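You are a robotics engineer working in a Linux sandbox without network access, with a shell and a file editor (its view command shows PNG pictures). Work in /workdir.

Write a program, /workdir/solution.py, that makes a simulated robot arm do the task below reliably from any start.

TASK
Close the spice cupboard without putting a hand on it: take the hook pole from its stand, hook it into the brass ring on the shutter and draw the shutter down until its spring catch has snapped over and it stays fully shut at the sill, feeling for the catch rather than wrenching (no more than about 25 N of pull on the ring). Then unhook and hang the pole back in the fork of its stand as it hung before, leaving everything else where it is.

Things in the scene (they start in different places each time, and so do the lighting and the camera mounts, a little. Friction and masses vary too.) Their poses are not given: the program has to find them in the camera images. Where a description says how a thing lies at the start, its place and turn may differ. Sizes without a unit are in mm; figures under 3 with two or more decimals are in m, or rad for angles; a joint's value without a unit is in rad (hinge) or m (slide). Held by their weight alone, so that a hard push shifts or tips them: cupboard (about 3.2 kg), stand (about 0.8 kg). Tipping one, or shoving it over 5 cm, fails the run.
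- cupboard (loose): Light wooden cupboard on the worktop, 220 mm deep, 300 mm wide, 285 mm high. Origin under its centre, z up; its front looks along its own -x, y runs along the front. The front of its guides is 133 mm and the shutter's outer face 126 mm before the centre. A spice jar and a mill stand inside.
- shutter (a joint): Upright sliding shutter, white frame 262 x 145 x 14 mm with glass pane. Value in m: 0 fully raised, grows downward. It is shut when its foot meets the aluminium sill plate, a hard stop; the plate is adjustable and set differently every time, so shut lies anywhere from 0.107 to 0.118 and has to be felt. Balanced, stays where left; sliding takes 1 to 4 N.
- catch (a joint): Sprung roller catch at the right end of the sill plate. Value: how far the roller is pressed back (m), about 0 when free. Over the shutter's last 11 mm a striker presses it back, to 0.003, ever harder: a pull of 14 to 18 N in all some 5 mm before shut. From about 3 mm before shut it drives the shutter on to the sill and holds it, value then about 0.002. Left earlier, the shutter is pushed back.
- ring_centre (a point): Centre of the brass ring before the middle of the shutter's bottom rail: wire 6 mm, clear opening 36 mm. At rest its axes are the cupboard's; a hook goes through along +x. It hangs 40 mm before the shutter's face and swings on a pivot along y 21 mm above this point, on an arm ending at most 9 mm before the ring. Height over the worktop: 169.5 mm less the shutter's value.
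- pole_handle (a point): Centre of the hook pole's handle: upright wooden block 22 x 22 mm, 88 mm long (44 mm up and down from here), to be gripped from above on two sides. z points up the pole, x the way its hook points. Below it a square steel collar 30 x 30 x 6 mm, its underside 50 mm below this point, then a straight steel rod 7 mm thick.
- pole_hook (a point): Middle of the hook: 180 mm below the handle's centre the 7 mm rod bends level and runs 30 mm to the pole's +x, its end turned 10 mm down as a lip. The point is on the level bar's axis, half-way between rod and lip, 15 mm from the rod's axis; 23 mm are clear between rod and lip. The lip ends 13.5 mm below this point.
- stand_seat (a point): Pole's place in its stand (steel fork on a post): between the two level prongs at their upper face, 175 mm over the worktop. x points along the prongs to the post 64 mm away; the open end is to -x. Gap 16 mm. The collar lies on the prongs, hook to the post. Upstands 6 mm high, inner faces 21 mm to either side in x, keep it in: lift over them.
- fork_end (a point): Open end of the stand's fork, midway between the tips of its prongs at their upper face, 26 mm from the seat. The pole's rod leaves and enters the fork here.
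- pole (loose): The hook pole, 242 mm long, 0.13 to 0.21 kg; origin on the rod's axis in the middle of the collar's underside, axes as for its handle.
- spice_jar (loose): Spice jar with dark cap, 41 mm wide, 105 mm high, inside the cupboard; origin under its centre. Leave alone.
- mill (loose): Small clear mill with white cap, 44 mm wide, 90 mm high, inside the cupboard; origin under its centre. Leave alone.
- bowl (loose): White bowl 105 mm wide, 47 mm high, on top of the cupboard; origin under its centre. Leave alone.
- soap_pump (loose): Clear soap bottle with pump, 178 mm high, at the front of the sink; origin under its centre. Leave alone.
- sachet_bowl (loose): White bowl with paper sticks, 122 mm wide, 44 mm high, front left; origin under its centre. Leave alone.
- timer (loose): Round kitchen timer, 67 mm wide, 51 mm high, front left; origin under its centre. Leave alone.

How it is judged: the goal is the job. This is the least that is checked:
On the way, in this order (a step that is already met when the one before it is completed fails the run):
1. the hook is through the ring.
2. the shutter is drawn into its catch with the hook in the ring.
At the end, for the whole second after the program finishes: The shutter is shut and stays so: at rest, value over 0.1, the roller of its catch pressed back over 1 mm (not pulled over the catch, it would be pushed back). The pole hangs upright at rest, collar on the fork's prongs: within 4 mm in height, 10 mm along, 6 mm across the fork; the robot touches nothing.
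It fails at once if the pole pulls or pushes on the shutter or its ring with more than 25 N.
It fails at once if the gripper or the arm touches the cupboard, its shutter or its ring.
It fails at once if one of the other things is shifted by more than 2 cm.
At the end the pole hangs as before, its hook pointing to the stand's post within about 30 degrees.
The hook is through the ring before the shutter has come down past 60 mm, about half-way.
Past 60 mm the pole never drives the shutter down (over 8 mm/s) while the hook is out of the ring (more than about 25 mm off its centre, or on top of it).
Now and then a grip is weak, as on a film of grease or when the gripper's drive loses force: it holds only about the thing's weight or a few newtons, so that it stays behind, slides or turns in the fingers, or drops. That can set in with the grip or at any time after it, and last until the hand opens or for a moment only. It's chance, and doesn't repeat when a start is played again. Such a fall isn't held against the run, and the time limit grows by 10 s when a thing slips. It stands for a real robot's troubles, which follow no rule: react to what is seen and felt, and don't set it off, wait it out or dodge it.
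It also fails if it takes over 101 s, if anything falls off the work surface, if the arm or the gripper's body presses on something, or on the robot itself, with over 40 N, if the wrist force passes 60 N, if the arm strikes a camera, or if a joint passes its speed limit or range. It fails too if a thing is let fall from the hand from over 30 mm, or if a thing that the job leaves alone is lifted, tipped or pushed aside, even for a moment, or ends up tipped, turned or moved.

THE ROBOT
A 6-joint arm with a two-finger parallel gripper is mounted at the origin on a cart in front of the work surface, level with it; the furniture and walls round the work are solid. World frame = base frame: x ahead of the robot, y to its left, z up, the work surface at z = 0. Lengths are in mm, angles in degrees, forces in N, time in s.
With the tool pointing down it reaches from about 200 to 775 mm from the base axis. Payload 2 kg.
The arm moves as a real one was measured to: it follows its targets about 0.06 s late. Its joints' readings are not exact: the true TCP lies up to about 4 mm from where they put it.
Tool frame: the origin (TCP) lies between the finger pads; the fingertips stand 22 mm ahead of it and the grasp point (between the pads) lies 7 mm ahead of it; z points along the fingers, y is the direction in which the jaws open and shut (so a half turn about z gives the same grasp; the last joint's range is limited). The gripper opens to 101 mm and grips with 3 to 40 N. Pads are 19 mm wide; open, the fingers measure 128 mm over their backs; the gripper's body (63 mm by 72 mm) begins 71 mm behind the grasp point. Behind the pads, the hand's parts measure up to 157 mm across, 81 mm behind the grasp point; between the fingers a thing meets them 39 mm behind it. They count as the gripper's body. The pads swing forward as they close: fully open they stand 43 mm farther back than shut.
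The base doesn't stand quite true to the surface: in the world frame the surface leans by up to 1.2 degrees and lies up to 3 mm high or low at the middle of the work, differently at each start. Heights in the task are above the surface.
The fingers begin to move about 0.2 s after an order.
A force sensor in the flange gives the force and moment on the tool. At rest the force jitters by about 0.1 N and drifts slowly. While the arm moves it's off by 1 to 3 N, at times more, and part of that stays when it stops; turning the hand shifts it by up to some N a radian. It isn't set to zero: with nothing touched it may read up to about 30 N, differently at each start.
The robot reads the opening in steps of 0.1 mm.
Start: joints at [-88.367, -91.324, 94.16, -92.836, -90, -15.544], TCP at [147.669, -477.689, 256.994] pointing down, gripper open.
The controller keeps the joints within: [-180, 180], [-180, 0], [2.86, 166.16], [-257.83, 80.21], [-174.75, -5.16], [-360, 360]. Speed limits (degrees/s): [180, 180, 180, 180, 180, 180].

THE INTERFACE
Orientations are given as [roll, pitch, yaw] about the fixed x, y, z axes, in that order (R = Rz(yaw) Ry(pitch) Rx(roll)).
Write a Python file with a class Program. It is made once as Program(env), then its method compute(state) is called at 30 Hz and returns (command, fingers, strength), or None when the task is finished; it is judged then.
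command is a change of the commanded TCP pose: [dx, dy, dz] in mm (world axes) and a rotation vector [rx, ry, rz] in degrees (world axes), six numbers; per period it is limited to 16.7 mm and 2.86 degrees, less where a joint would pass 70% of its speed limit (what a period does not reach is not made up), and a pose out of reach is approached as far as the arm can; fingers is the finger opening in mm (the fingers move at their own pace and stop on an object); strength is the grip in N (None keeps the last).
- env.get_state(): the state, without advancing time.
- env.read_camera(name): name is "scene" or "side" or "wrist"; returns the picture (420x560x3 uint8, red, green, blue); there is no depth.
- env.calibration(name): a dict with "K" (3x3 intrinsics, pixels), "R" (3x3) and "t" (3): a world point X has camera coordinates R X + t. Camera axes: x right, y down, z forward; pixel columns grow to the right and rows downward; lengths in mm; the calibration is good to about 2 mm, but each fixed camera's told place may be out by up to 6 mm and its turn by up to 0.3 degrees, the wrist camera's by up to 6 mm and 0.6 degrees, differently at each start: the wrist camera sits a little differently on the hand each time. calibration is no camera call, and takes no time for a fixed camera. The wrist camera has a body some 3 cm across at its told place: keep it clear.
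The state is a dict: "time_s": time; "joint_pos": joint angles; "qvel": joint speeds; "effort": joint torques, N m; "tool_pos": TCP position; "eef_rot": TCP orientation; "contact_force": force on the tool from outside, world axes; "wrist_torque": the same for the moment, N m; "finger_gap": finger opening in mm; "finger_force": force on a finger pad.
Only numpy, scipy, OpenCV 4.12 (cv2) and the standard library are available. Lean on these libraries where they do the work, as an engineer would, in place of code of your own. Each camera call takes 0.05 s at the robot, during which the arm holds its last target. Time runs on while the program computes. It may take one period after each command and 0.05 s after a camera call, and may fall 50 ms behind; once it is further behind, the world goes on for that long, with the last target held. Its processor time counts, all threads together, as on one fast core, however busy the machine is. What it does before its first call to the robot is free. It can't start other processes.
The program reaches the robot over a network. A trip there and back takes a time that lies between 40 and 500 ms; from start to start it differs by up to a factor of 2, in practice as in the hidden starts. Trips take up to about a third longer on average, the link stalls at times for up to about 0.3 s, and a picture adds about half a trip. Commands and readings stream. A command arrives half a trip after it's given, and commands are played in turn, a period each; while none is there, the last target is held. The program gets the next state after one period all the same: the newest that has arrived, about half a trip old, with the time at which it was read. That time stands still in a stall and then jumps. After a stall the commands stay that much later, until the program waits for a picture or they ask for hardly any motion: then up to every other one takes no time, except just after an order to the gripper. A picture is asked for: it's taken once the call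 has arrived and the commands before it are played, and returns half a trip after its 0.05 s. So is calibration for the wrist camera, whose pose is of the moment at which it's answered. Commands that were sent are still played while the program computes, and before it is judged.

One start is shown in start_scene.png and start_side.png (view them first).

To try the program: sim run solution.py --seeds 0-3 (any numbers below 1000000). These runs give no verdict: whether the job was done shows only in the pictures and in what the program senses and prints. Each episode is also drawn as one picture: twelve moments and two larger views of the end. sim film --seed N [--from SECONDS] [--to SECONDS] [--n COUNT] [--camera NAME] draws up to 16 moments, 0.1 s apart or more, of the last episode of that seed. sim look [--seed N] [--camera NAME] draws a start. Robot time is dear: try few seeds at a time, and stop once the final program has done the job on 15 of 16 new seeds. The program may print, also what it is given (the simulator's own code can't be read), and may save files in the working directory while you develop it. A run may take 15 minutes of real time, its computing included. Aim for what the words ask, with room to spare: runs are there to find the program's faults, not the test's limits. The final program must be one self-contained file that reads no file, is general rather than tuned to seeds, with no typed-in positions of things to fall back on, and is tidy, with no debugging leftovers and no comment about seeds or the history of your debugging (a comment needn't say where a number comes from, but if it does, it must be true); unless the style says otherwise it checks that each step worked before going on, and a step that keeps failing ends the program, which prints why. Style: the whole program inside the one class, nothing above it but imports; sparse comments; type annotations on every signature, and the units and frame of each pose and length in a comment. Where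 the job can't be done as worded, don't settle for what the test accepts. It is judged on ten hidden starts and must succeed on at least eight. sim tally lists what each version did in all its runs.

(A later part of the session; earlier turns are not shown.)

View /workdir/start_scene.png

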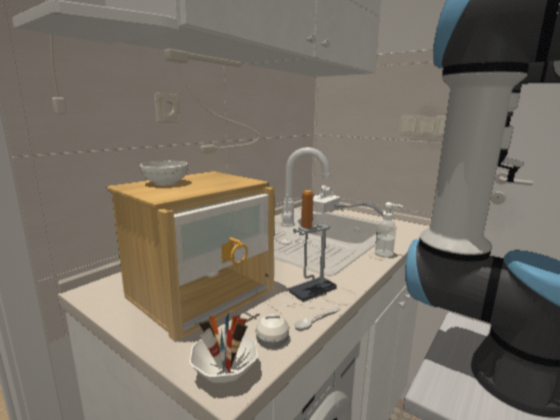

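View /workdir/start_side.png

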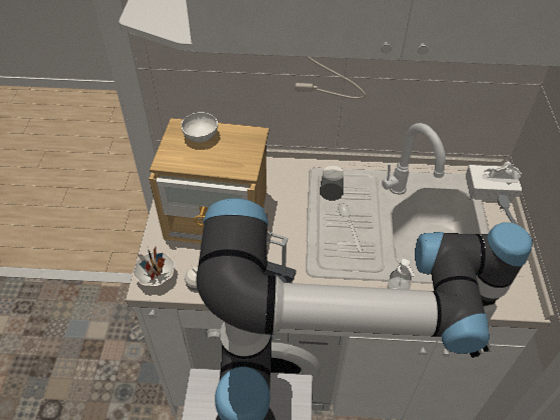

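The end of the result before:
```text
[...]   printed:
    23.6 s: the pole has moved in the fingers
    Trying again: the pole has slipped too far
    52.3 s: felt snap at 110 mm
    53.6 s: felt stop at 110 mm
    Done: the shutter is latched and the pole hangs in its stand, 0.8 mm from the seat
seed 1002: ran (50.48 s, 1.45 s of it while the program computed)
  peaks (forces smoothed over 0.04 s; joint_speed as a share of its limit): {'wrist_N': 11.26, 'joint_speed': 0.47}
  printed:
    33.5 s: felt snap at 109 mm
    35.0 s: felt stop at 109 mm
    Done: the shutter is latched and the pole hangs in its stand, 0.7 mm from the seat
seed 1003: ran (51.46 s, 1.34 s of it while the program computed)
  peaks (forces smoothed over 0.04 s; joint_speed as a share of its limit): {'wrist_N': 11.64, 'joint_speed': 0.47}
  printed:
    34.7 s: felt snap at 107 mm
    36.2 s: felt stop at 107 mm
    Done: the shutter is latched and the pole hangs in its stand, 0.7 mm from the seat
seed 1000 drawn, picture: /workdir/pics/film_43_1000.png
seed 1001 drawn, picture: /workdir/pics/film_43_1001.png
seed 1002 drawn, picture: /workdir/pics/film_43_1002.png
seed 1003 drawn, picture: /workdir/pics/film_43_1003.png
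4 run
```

```bash
cd /workdir; python3 -c "
import cv2,numpy as np
ims=[cv2.imread(f'pics/film_43_{s}.png')[675:] for s in range(1000,1004)]
cv2.imwrite('m.png',np.vstack([np.hstack(ims[:2]),np.hstack(ims[2:])]))"
```

View /workdir/m.png

View /workdir/pics/film_43_1001.png

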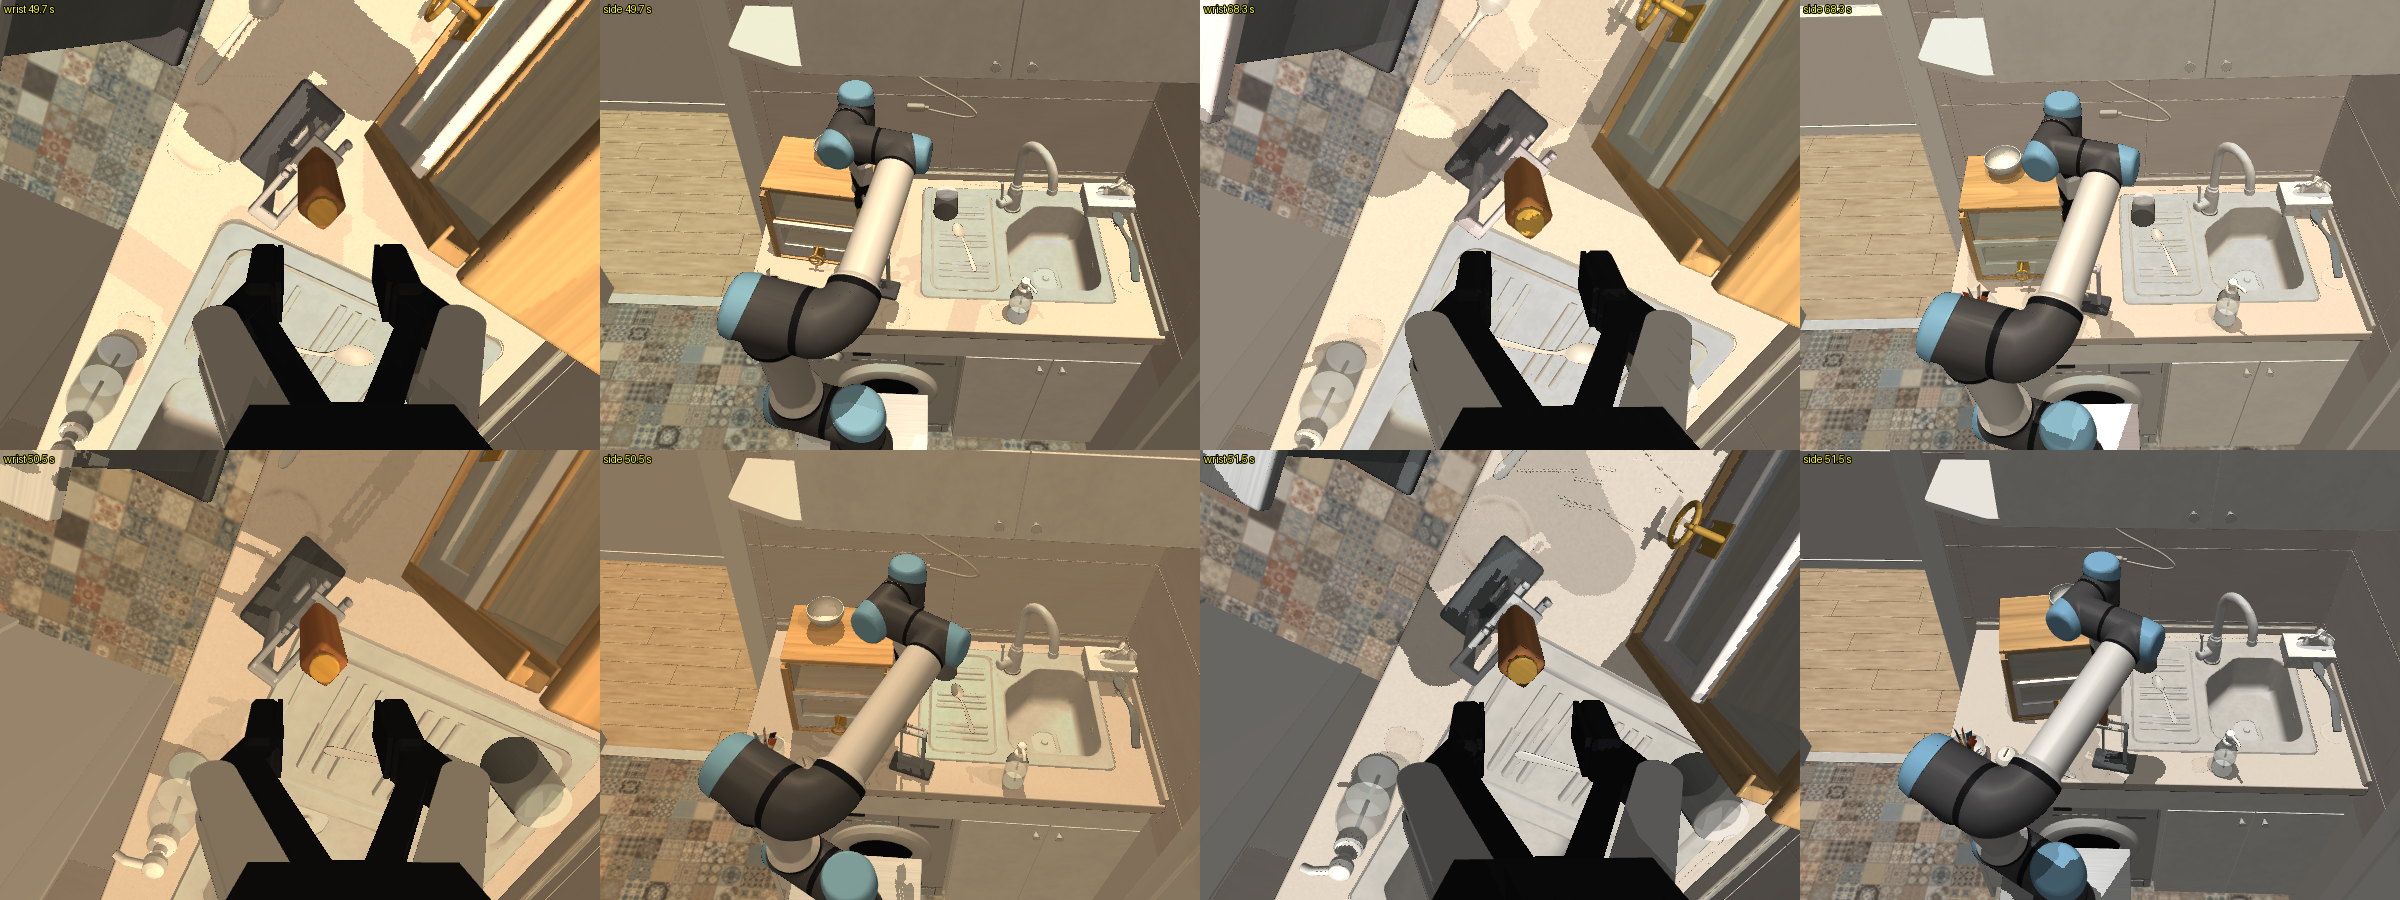

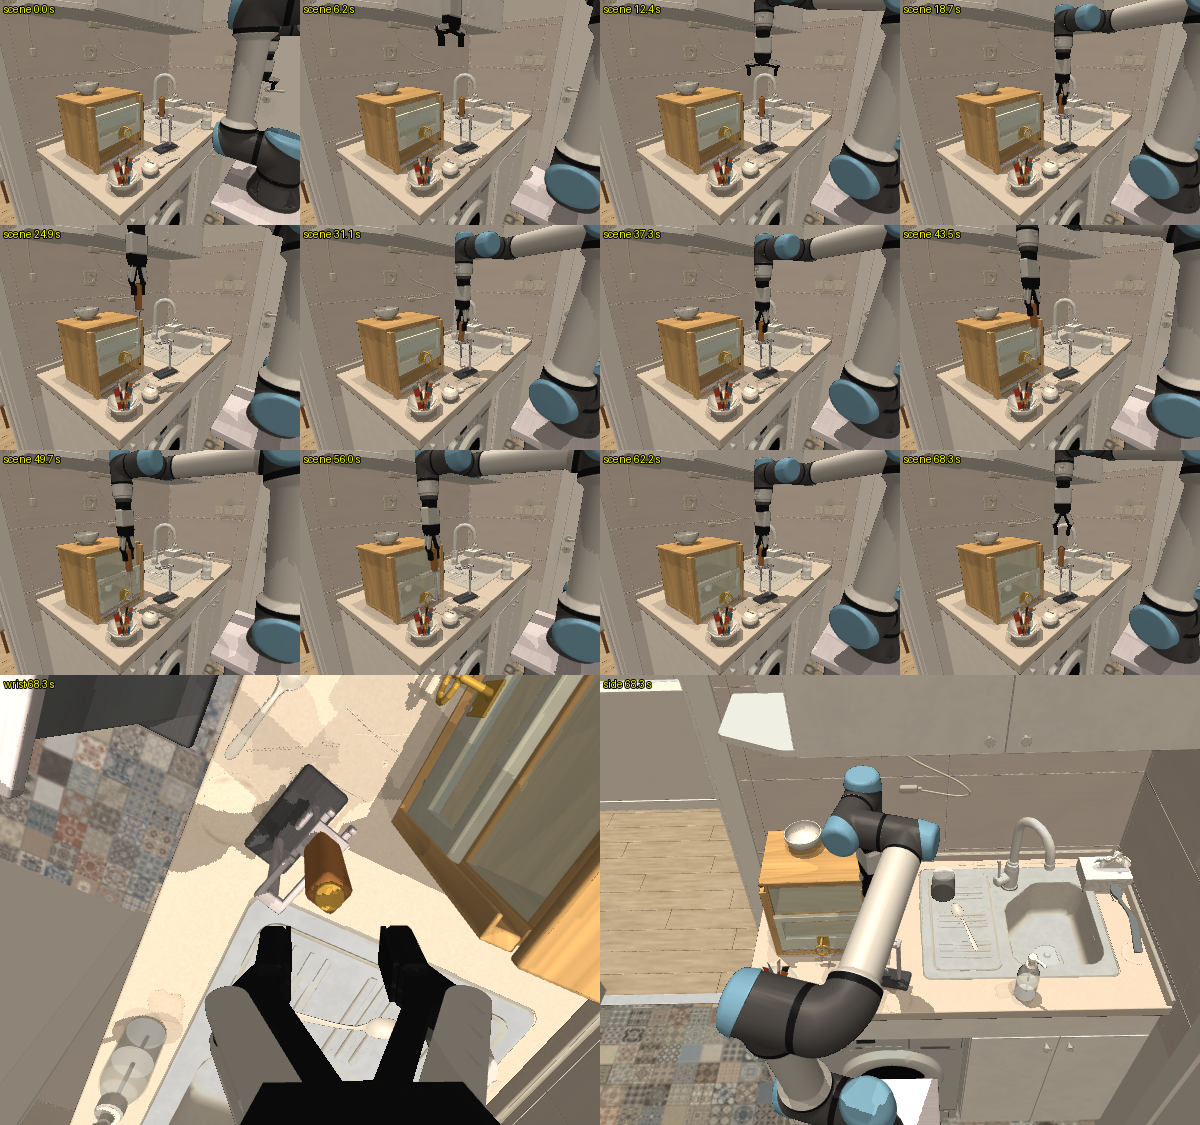

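```bash
cd /workdir; sim run solution.py --seeds 1004-1009 > f2.txt; grep -v -e drawn -e printed f2.txt
```

```text
seed 1004: ran (58.49 s, 1.53 s of it while the program computed)
  peaks (forces smoothed over 0.04 s; joint_speed as a share of its limit): {'wrist_N': 16.18, 'joint_speed': 0.47}
    38.5 s: the pole has moved in the fingers
    38.5 s: felt snap at 115 mm
    41.5 s: felt stop at 115 mm
    Done: the shutter is latched and the pole hangs in its stand, 0.8 mm from the seat
seed 1005: ran (50.19 s, 1.49 s of it while the program computed)
  peaks (forces smoothed over 0.04 s; joint_speed as a share of its limit): {'wrist_N': 10.92, 'joint_speed': 0.47}
    33.5 s: felt snap at 106 mm
    35.0 s: felt stop at 106 mm
    Done: the shutter is latched and the pole hangs in its stand, 1.0 mm from the seat
seed 1006: ran (48.43 s, 1.56 s of it while the program computed)
  peaks (forces smoothed over 0.04 s; joint_speed as a share of its limit): {'wrist_N': 11.39, 'joint_speed': 0.47}
    32.4 s: felt snap at 107 mm
    33.9 s: felt stop at 107 mm
    Done: the shutter is latched and the pole hangs in its stand, 1.7 mm from the seat
seed 1007: ran (49.55 s, 1.54 s of it while the program computed)
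  peaks (forces smoothed over 0.04 s; joint_speed as a share of its limit): {'wrist_N': 11.95, 'joint_speed': 0.47}
    33.6 s: felt snap at 112 mm
    35.0 s: felt stop at 112 mm
    Done: the shutter is latched and the pole hangs in its stand, 0.9 mm from the seat
seed 1008: ran (51.12 s, 1.48 s of it while the program computed)
  peaks (forces smoothed over 0.04 s; joint_speed as a share of its limit): {'wrist_N': 11.18, 'joint_speed': 0.47}
    34.1 s: felt snap at 107 mm
    35.7 s: felt stop at 107 mm
    Done: the shutter is latched and the pole hangs in its stand, 0.7 mm from the seat
seed 1009: ran (49.81 s, 1.53 s of it while the program computed)
  peaks (forces smoothed over 0.04 s; joint_speed as a share of its limit): {'wrist_N': 11.01, 'joint_speed': 0.47}
    33.2 s: felt snap at 111 mm
    34.8 s: felt stop at 112 mm
    Done: the shutter is latched and the pole hangs in its stand, 0.6 mm from the seat
6 run
```

```bash
cd /workdir; sim run solution.py --seeds 1010-1015 > f3.txt; grep -v -e drawn -e printed f3.txt; python3 -c "
import cv2,numpy as np,glob
T=[]
for s in range(1004,1016):
  im=cv2.imread(glob.glob(f'pics/film_*_{s}.png')[0]);a=np.vstack([im[:225,:300],im[450:675,900:]]);t=np.hstack([a,im[675:,120:480]]);cv2.putText(t,str(s),(200,20),0,.7,(0,0,255),2);T.append(t)
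cv2.imwrite('m.png',np.vstack([np.hstack(T[i:i+3]) for i in range(0,12,3)]))"; sim tally | tail -8
```

View /workdir/m.png

```text
seed 1010: ran (48.44 s, 1.59 s of it while the program computed)
  peaks (forces smoothed over 0.04 s; joint_speed as a share of its limit): {'wrist_N': 11.26, 'joint_speed': 0.47}
    32.6 s: felt snap at 113 mm
    34.0 s: felt stop at 113 mm
    Done: the shutter is latched and the pole hangs in its stand, 0.5 mm from the seat
seed 1011: ran (52.41 s, 1.6 s of it while the program computed)
  peaks (forces smoothed over 0.04 s; joint_speed as a share of its limit): {'wrist_N': 11.69, 'joint_speed': 0.47}
    35.7 s: felt snap at 115 mm
    37.2 s: felt stop at 115 mm
    Done: the shutter is latched and the pole hangs in its stand, 0.9 mm from the seat
seed 1012: ran (49.14 s, 1.56 s of it while the program computed)
  peaks (forces smoothed over 0.04 s; joint_speed as a share of its limit): {'wrist_N': 11.22, 'joint_speed': 0.47}
    33.0 s: felt snap at 112 mm
    34.5 s: felt stop at 112 mm
    Done: the shutter is latched and the pole hangs in its stand, 1.0 mm from the seat
seed 1013: ran (52.08 s, 1.53 s of it while the program computed)
  peaks (forces smoothed over 0.04 s; joint_speed as a share of its limit): {'wrist_N': 11.62, 'joint_speed': 0.47}
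    35.2 s: felt snap at 108 mm
    36.7 s: felt stop at 108 mm
    Done: the shutter is latched and the pole hangs in its stand, 1.3 mm from the seat
seed 1014: ran (52.65 s, 1.53 s of it while the program computed)
  peaks (forces smoothed over 0.04 s; joint_speed as a share of its limit): {'wrist_N': 11.3, 'joint_speed': 0.47}
    35.3 s: felt snap at 113 mm
    37.2 s: felt stop at 114 mm
    Done: the shutter is latched and the pole hangs in its stand, 1.1 mm from the seat
seed 1015: ran (53.29 s, 1.46 s of it while the program computed)
  peaks (forces smoothed over 0.04 s; joint_speed as a share of its limit): {'wrist_N': 11.79, 'joint_speed': 0.47}
    36.2 s: felt snap at 115 mm
    37.7 s: felt stop at 115 mm
    Done: the shutter is latched and the pole hangs in its stand, 0.4 mm from the seat
6 run
version 11, dev_41.py: 1 runs, on seeds 41; peak wrist force 5 N, highest fall 702 mm, largest shift of a thing to be left alone 0 mm
version 12, dev_42.py: 1 runs, on seeds 42; peak wrist force 12 N, highest fall 810 mm, largest shift of a thing to be left alone 0 mm
version 13, dev_43.py: 1 runs, on seeds 43; peak wrist force 11 N, highest fall 108 mm, largest shift of a thing to be left alone 0 mm
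version 14, dev_44.py: 1 runs, on seeds 44; peak wrist force 12 N, highest fall 0 mm, largest shift of a thing to be left alone 0 mm
version 15, dev_45.py: 1 runs, on seeds 45; peak wrist force 12 N, highest fall 0 mm, largest shift of a thing to be left alone 0 mm
version 16, dev_46.py: 1 runs, on seeds 46; peak wrist force 12 N, highest fall 0 mm, largest shift of a thing to be left alone 0 mm
version 17, dev_47.py: 1 runs, on seeds 47; peak wrist force 12 N, highest fall 0 mm, largest shift of a thing to be left alone 0 mm
version 18, solution.py as it stands: 16 runs, on seeds 1000-1015; peak wrist force 16 N, highest fall 0 mm, largest shift of a thing to be left alone 0 mm
```

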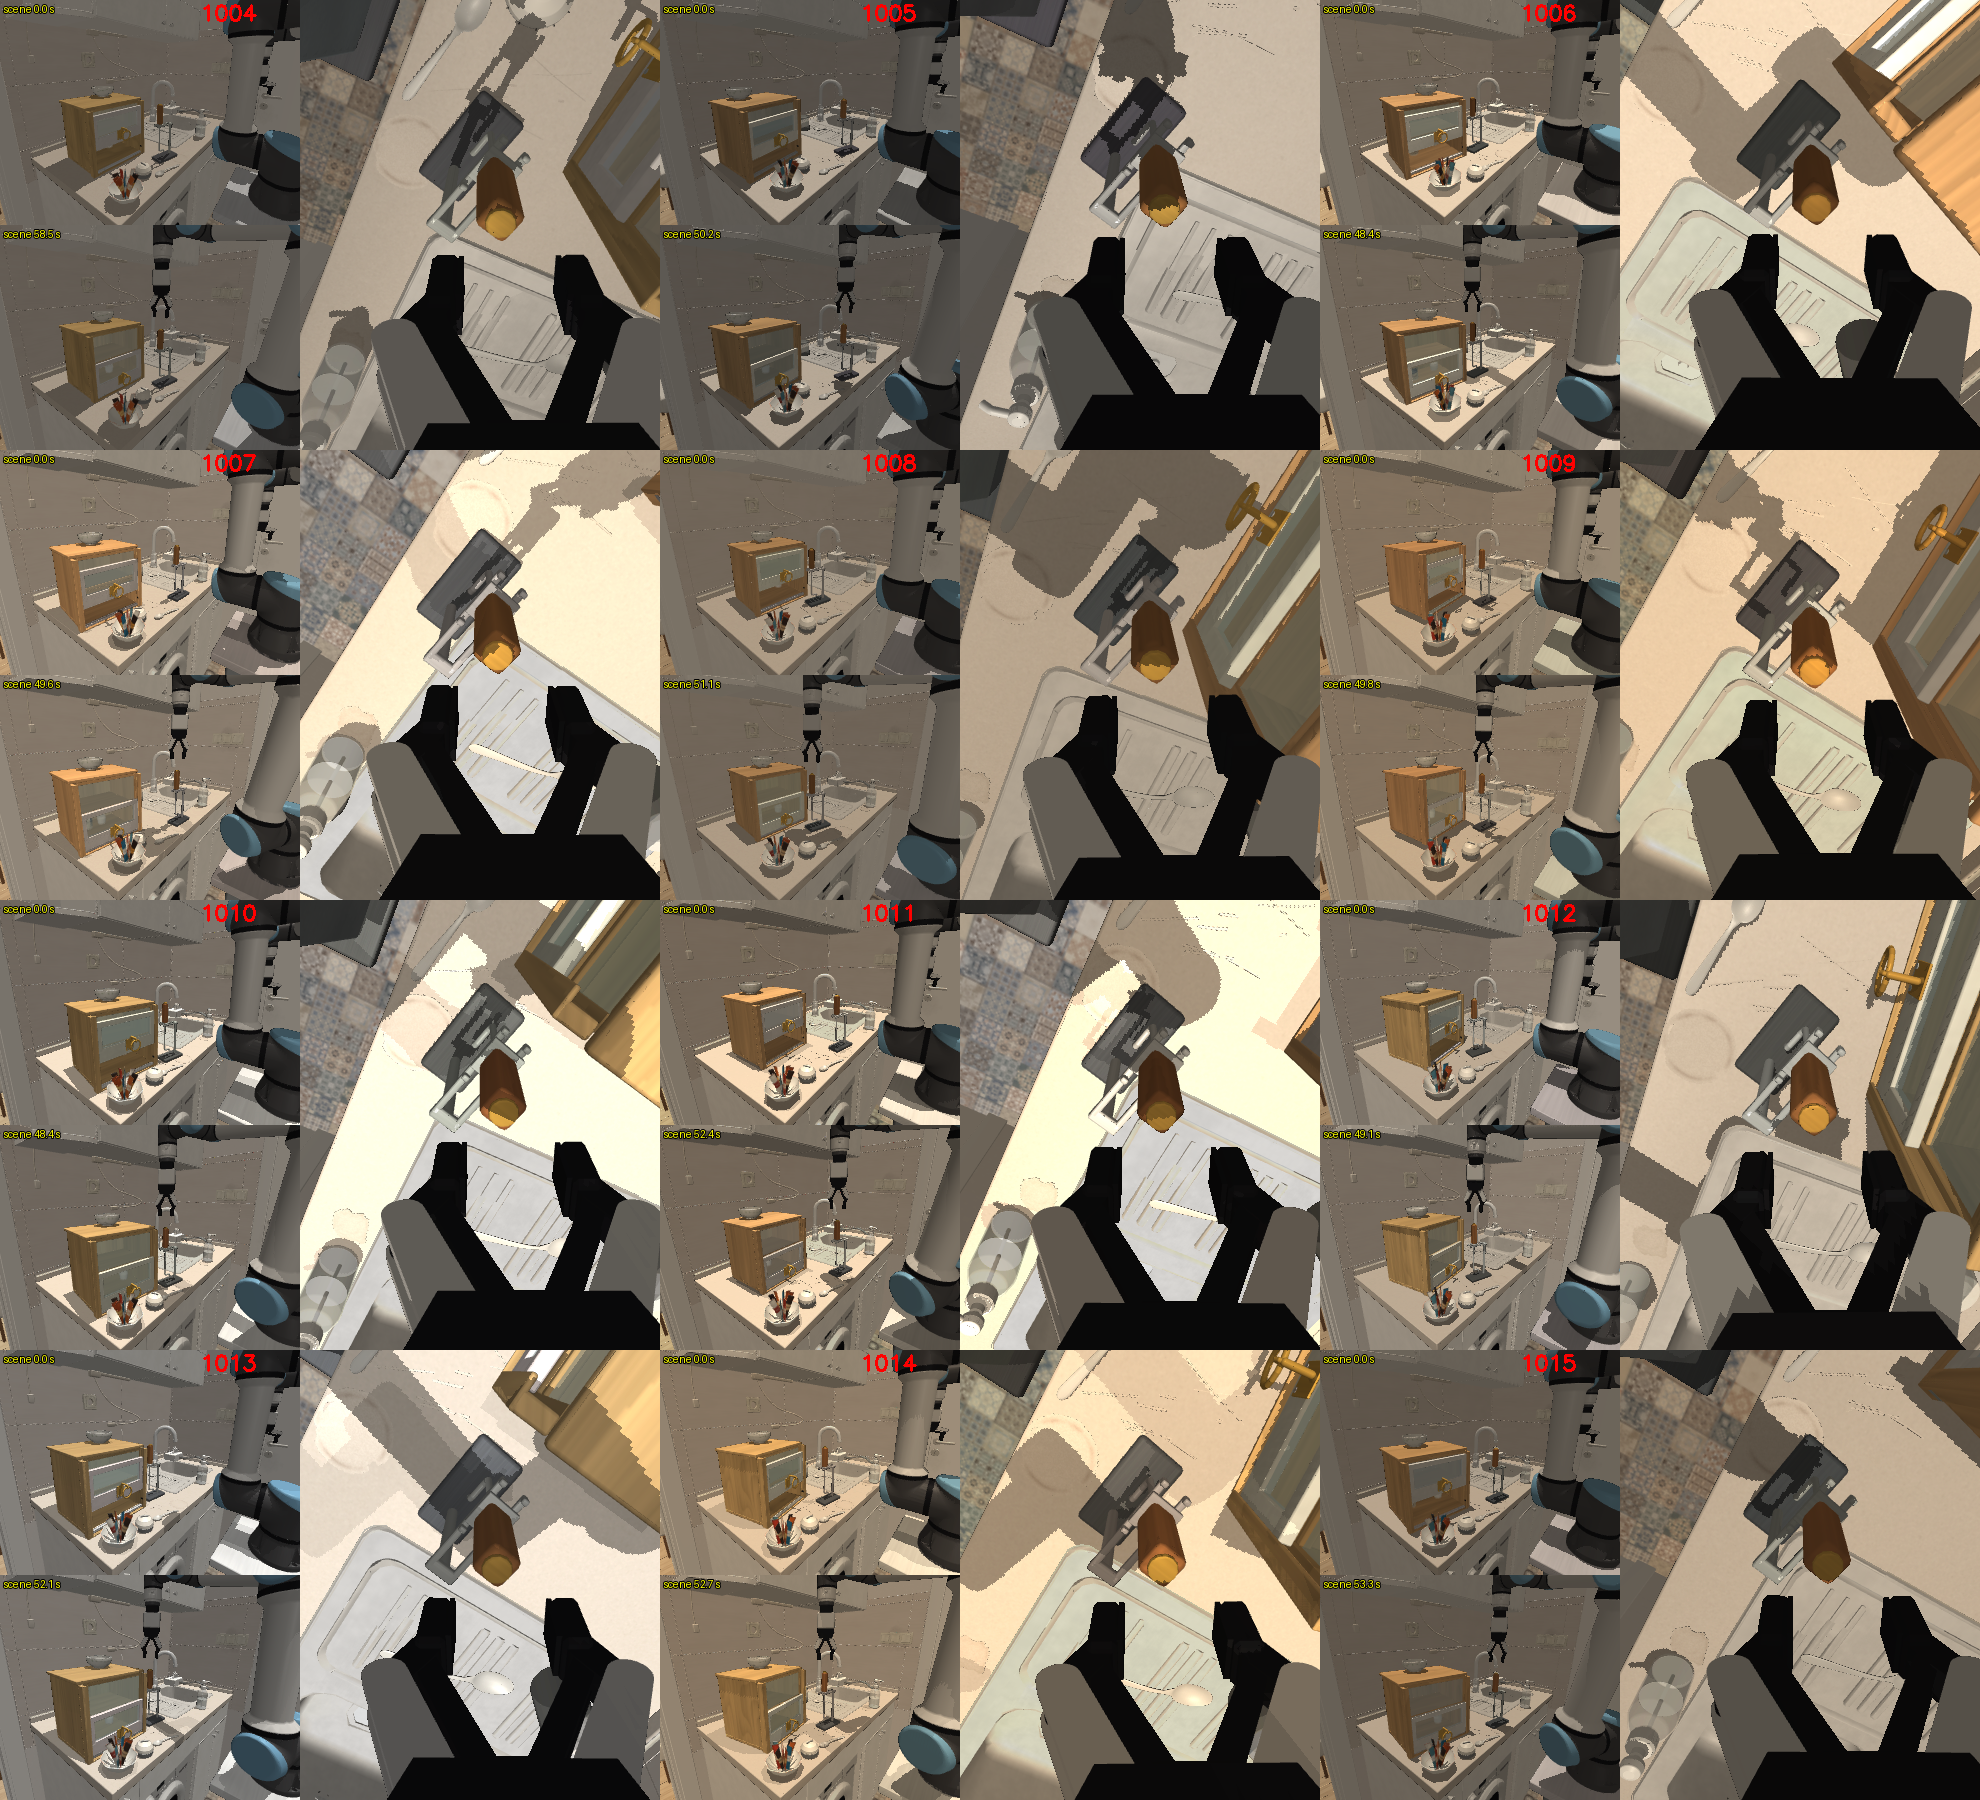

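```bash
cd /workdir; sim tally; python3 - <<'E'
import ast
t=ast.parse(open('solution.py').read())
print([type(n).__name__ for n in t.body][-3:])
for n in ast.walk(t):
    if isinstance(n,ast.Lambda): print('lambda')
    if isinstance(n,ast.FunctionDef):
        a=n.args.args+n.args.kwonlyargs+([n.args.vararg] if n.args.vararg else [])
        if n.returns is None or any(x.annotation is None and x.arg!='self' for x in a): print('unannotated',n.name)
E
grep -n -i -e seed -e 'open(' -e pickle solution.py; mkdir -p dev; mv *.txt dev*.py off*.py probe*.py v1.py v2.py u.py show.py ev.py fing.py fstat.py inj.sh m*.png d L dev/ 2>/dev/null; ls
```

```text
versions 1-6: 15 runs
version 7, dev.py: 4 runs, on seeds 21-24; peak wrist force 12 N, highest fall 0 mm, largest shift of a thing to be left alone 0 mm
version 8, dev.py: 8 runs, on seeds 30-37; peak wrist force 18 N, highest fall 0 mm, largest shift of a thing to be left alone 0 mm
version 9, dev.py: 4 runs, on seeds 36-39; peak wrist force 12 N, highest fall 0 mm, largest shift of a thing to be left alone 0 mm
version 10, dev_40.py: 1 runs, on seeds 40; peak wrist force 4 N, highest fall 805 mm, largest shift of a thing to be left alone 6 mm
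version 11, dev_41.py: 1 runs, on seeds 41; peak wrist force 5 N, highest fall 702 mm, largest shift of a thing to be left alone 0 mm
version 12, dev_42.py: 1 runs, on seeds 42; peak wrist force 12 N, highest fall 810 mm, largest shift of a thing to be left alone 0 mm
version 13, dev_43.py: 1 runs, on seeds 43; peak wrist force 11 N, highest fall 108 mm, largest shift of a thing to be left alone 0 mm
version 14, dev_44.py: 1 runs, on seeds 44; peak wrist force 12 N, highest fall 0 mm, largest shift of a thing to be left alone 0 mm
version 15, dev_45.py: 1 runs, on seeds 45; peak wrist force 12 N, highest fall 0 mm, largest shift of a thing to be left alone 0 mm
version 16, dev_46.py: 1 runs, on seeds 46; peak wrist force 12 N, highest fall 0 mm, largest shift of a thing to be left alone 0 mm
version 17, dev_47.py: 1 runs, on seeds 47; peak wrist force 12 N, highest fall 0 mm, largest shift of a thing to be left alone 0 mm
version 18, solution.py as it stands: 16 runs, on seeds 1000-1015; peak wrist force 16 N, highest fall 0 mm, largest shift of a thing to be left alone 0 mm
['ImportFrom', 'ImportFrom', 'ClassDef']
dev
pics
solution.py
start_scene.png
start_side.png
```

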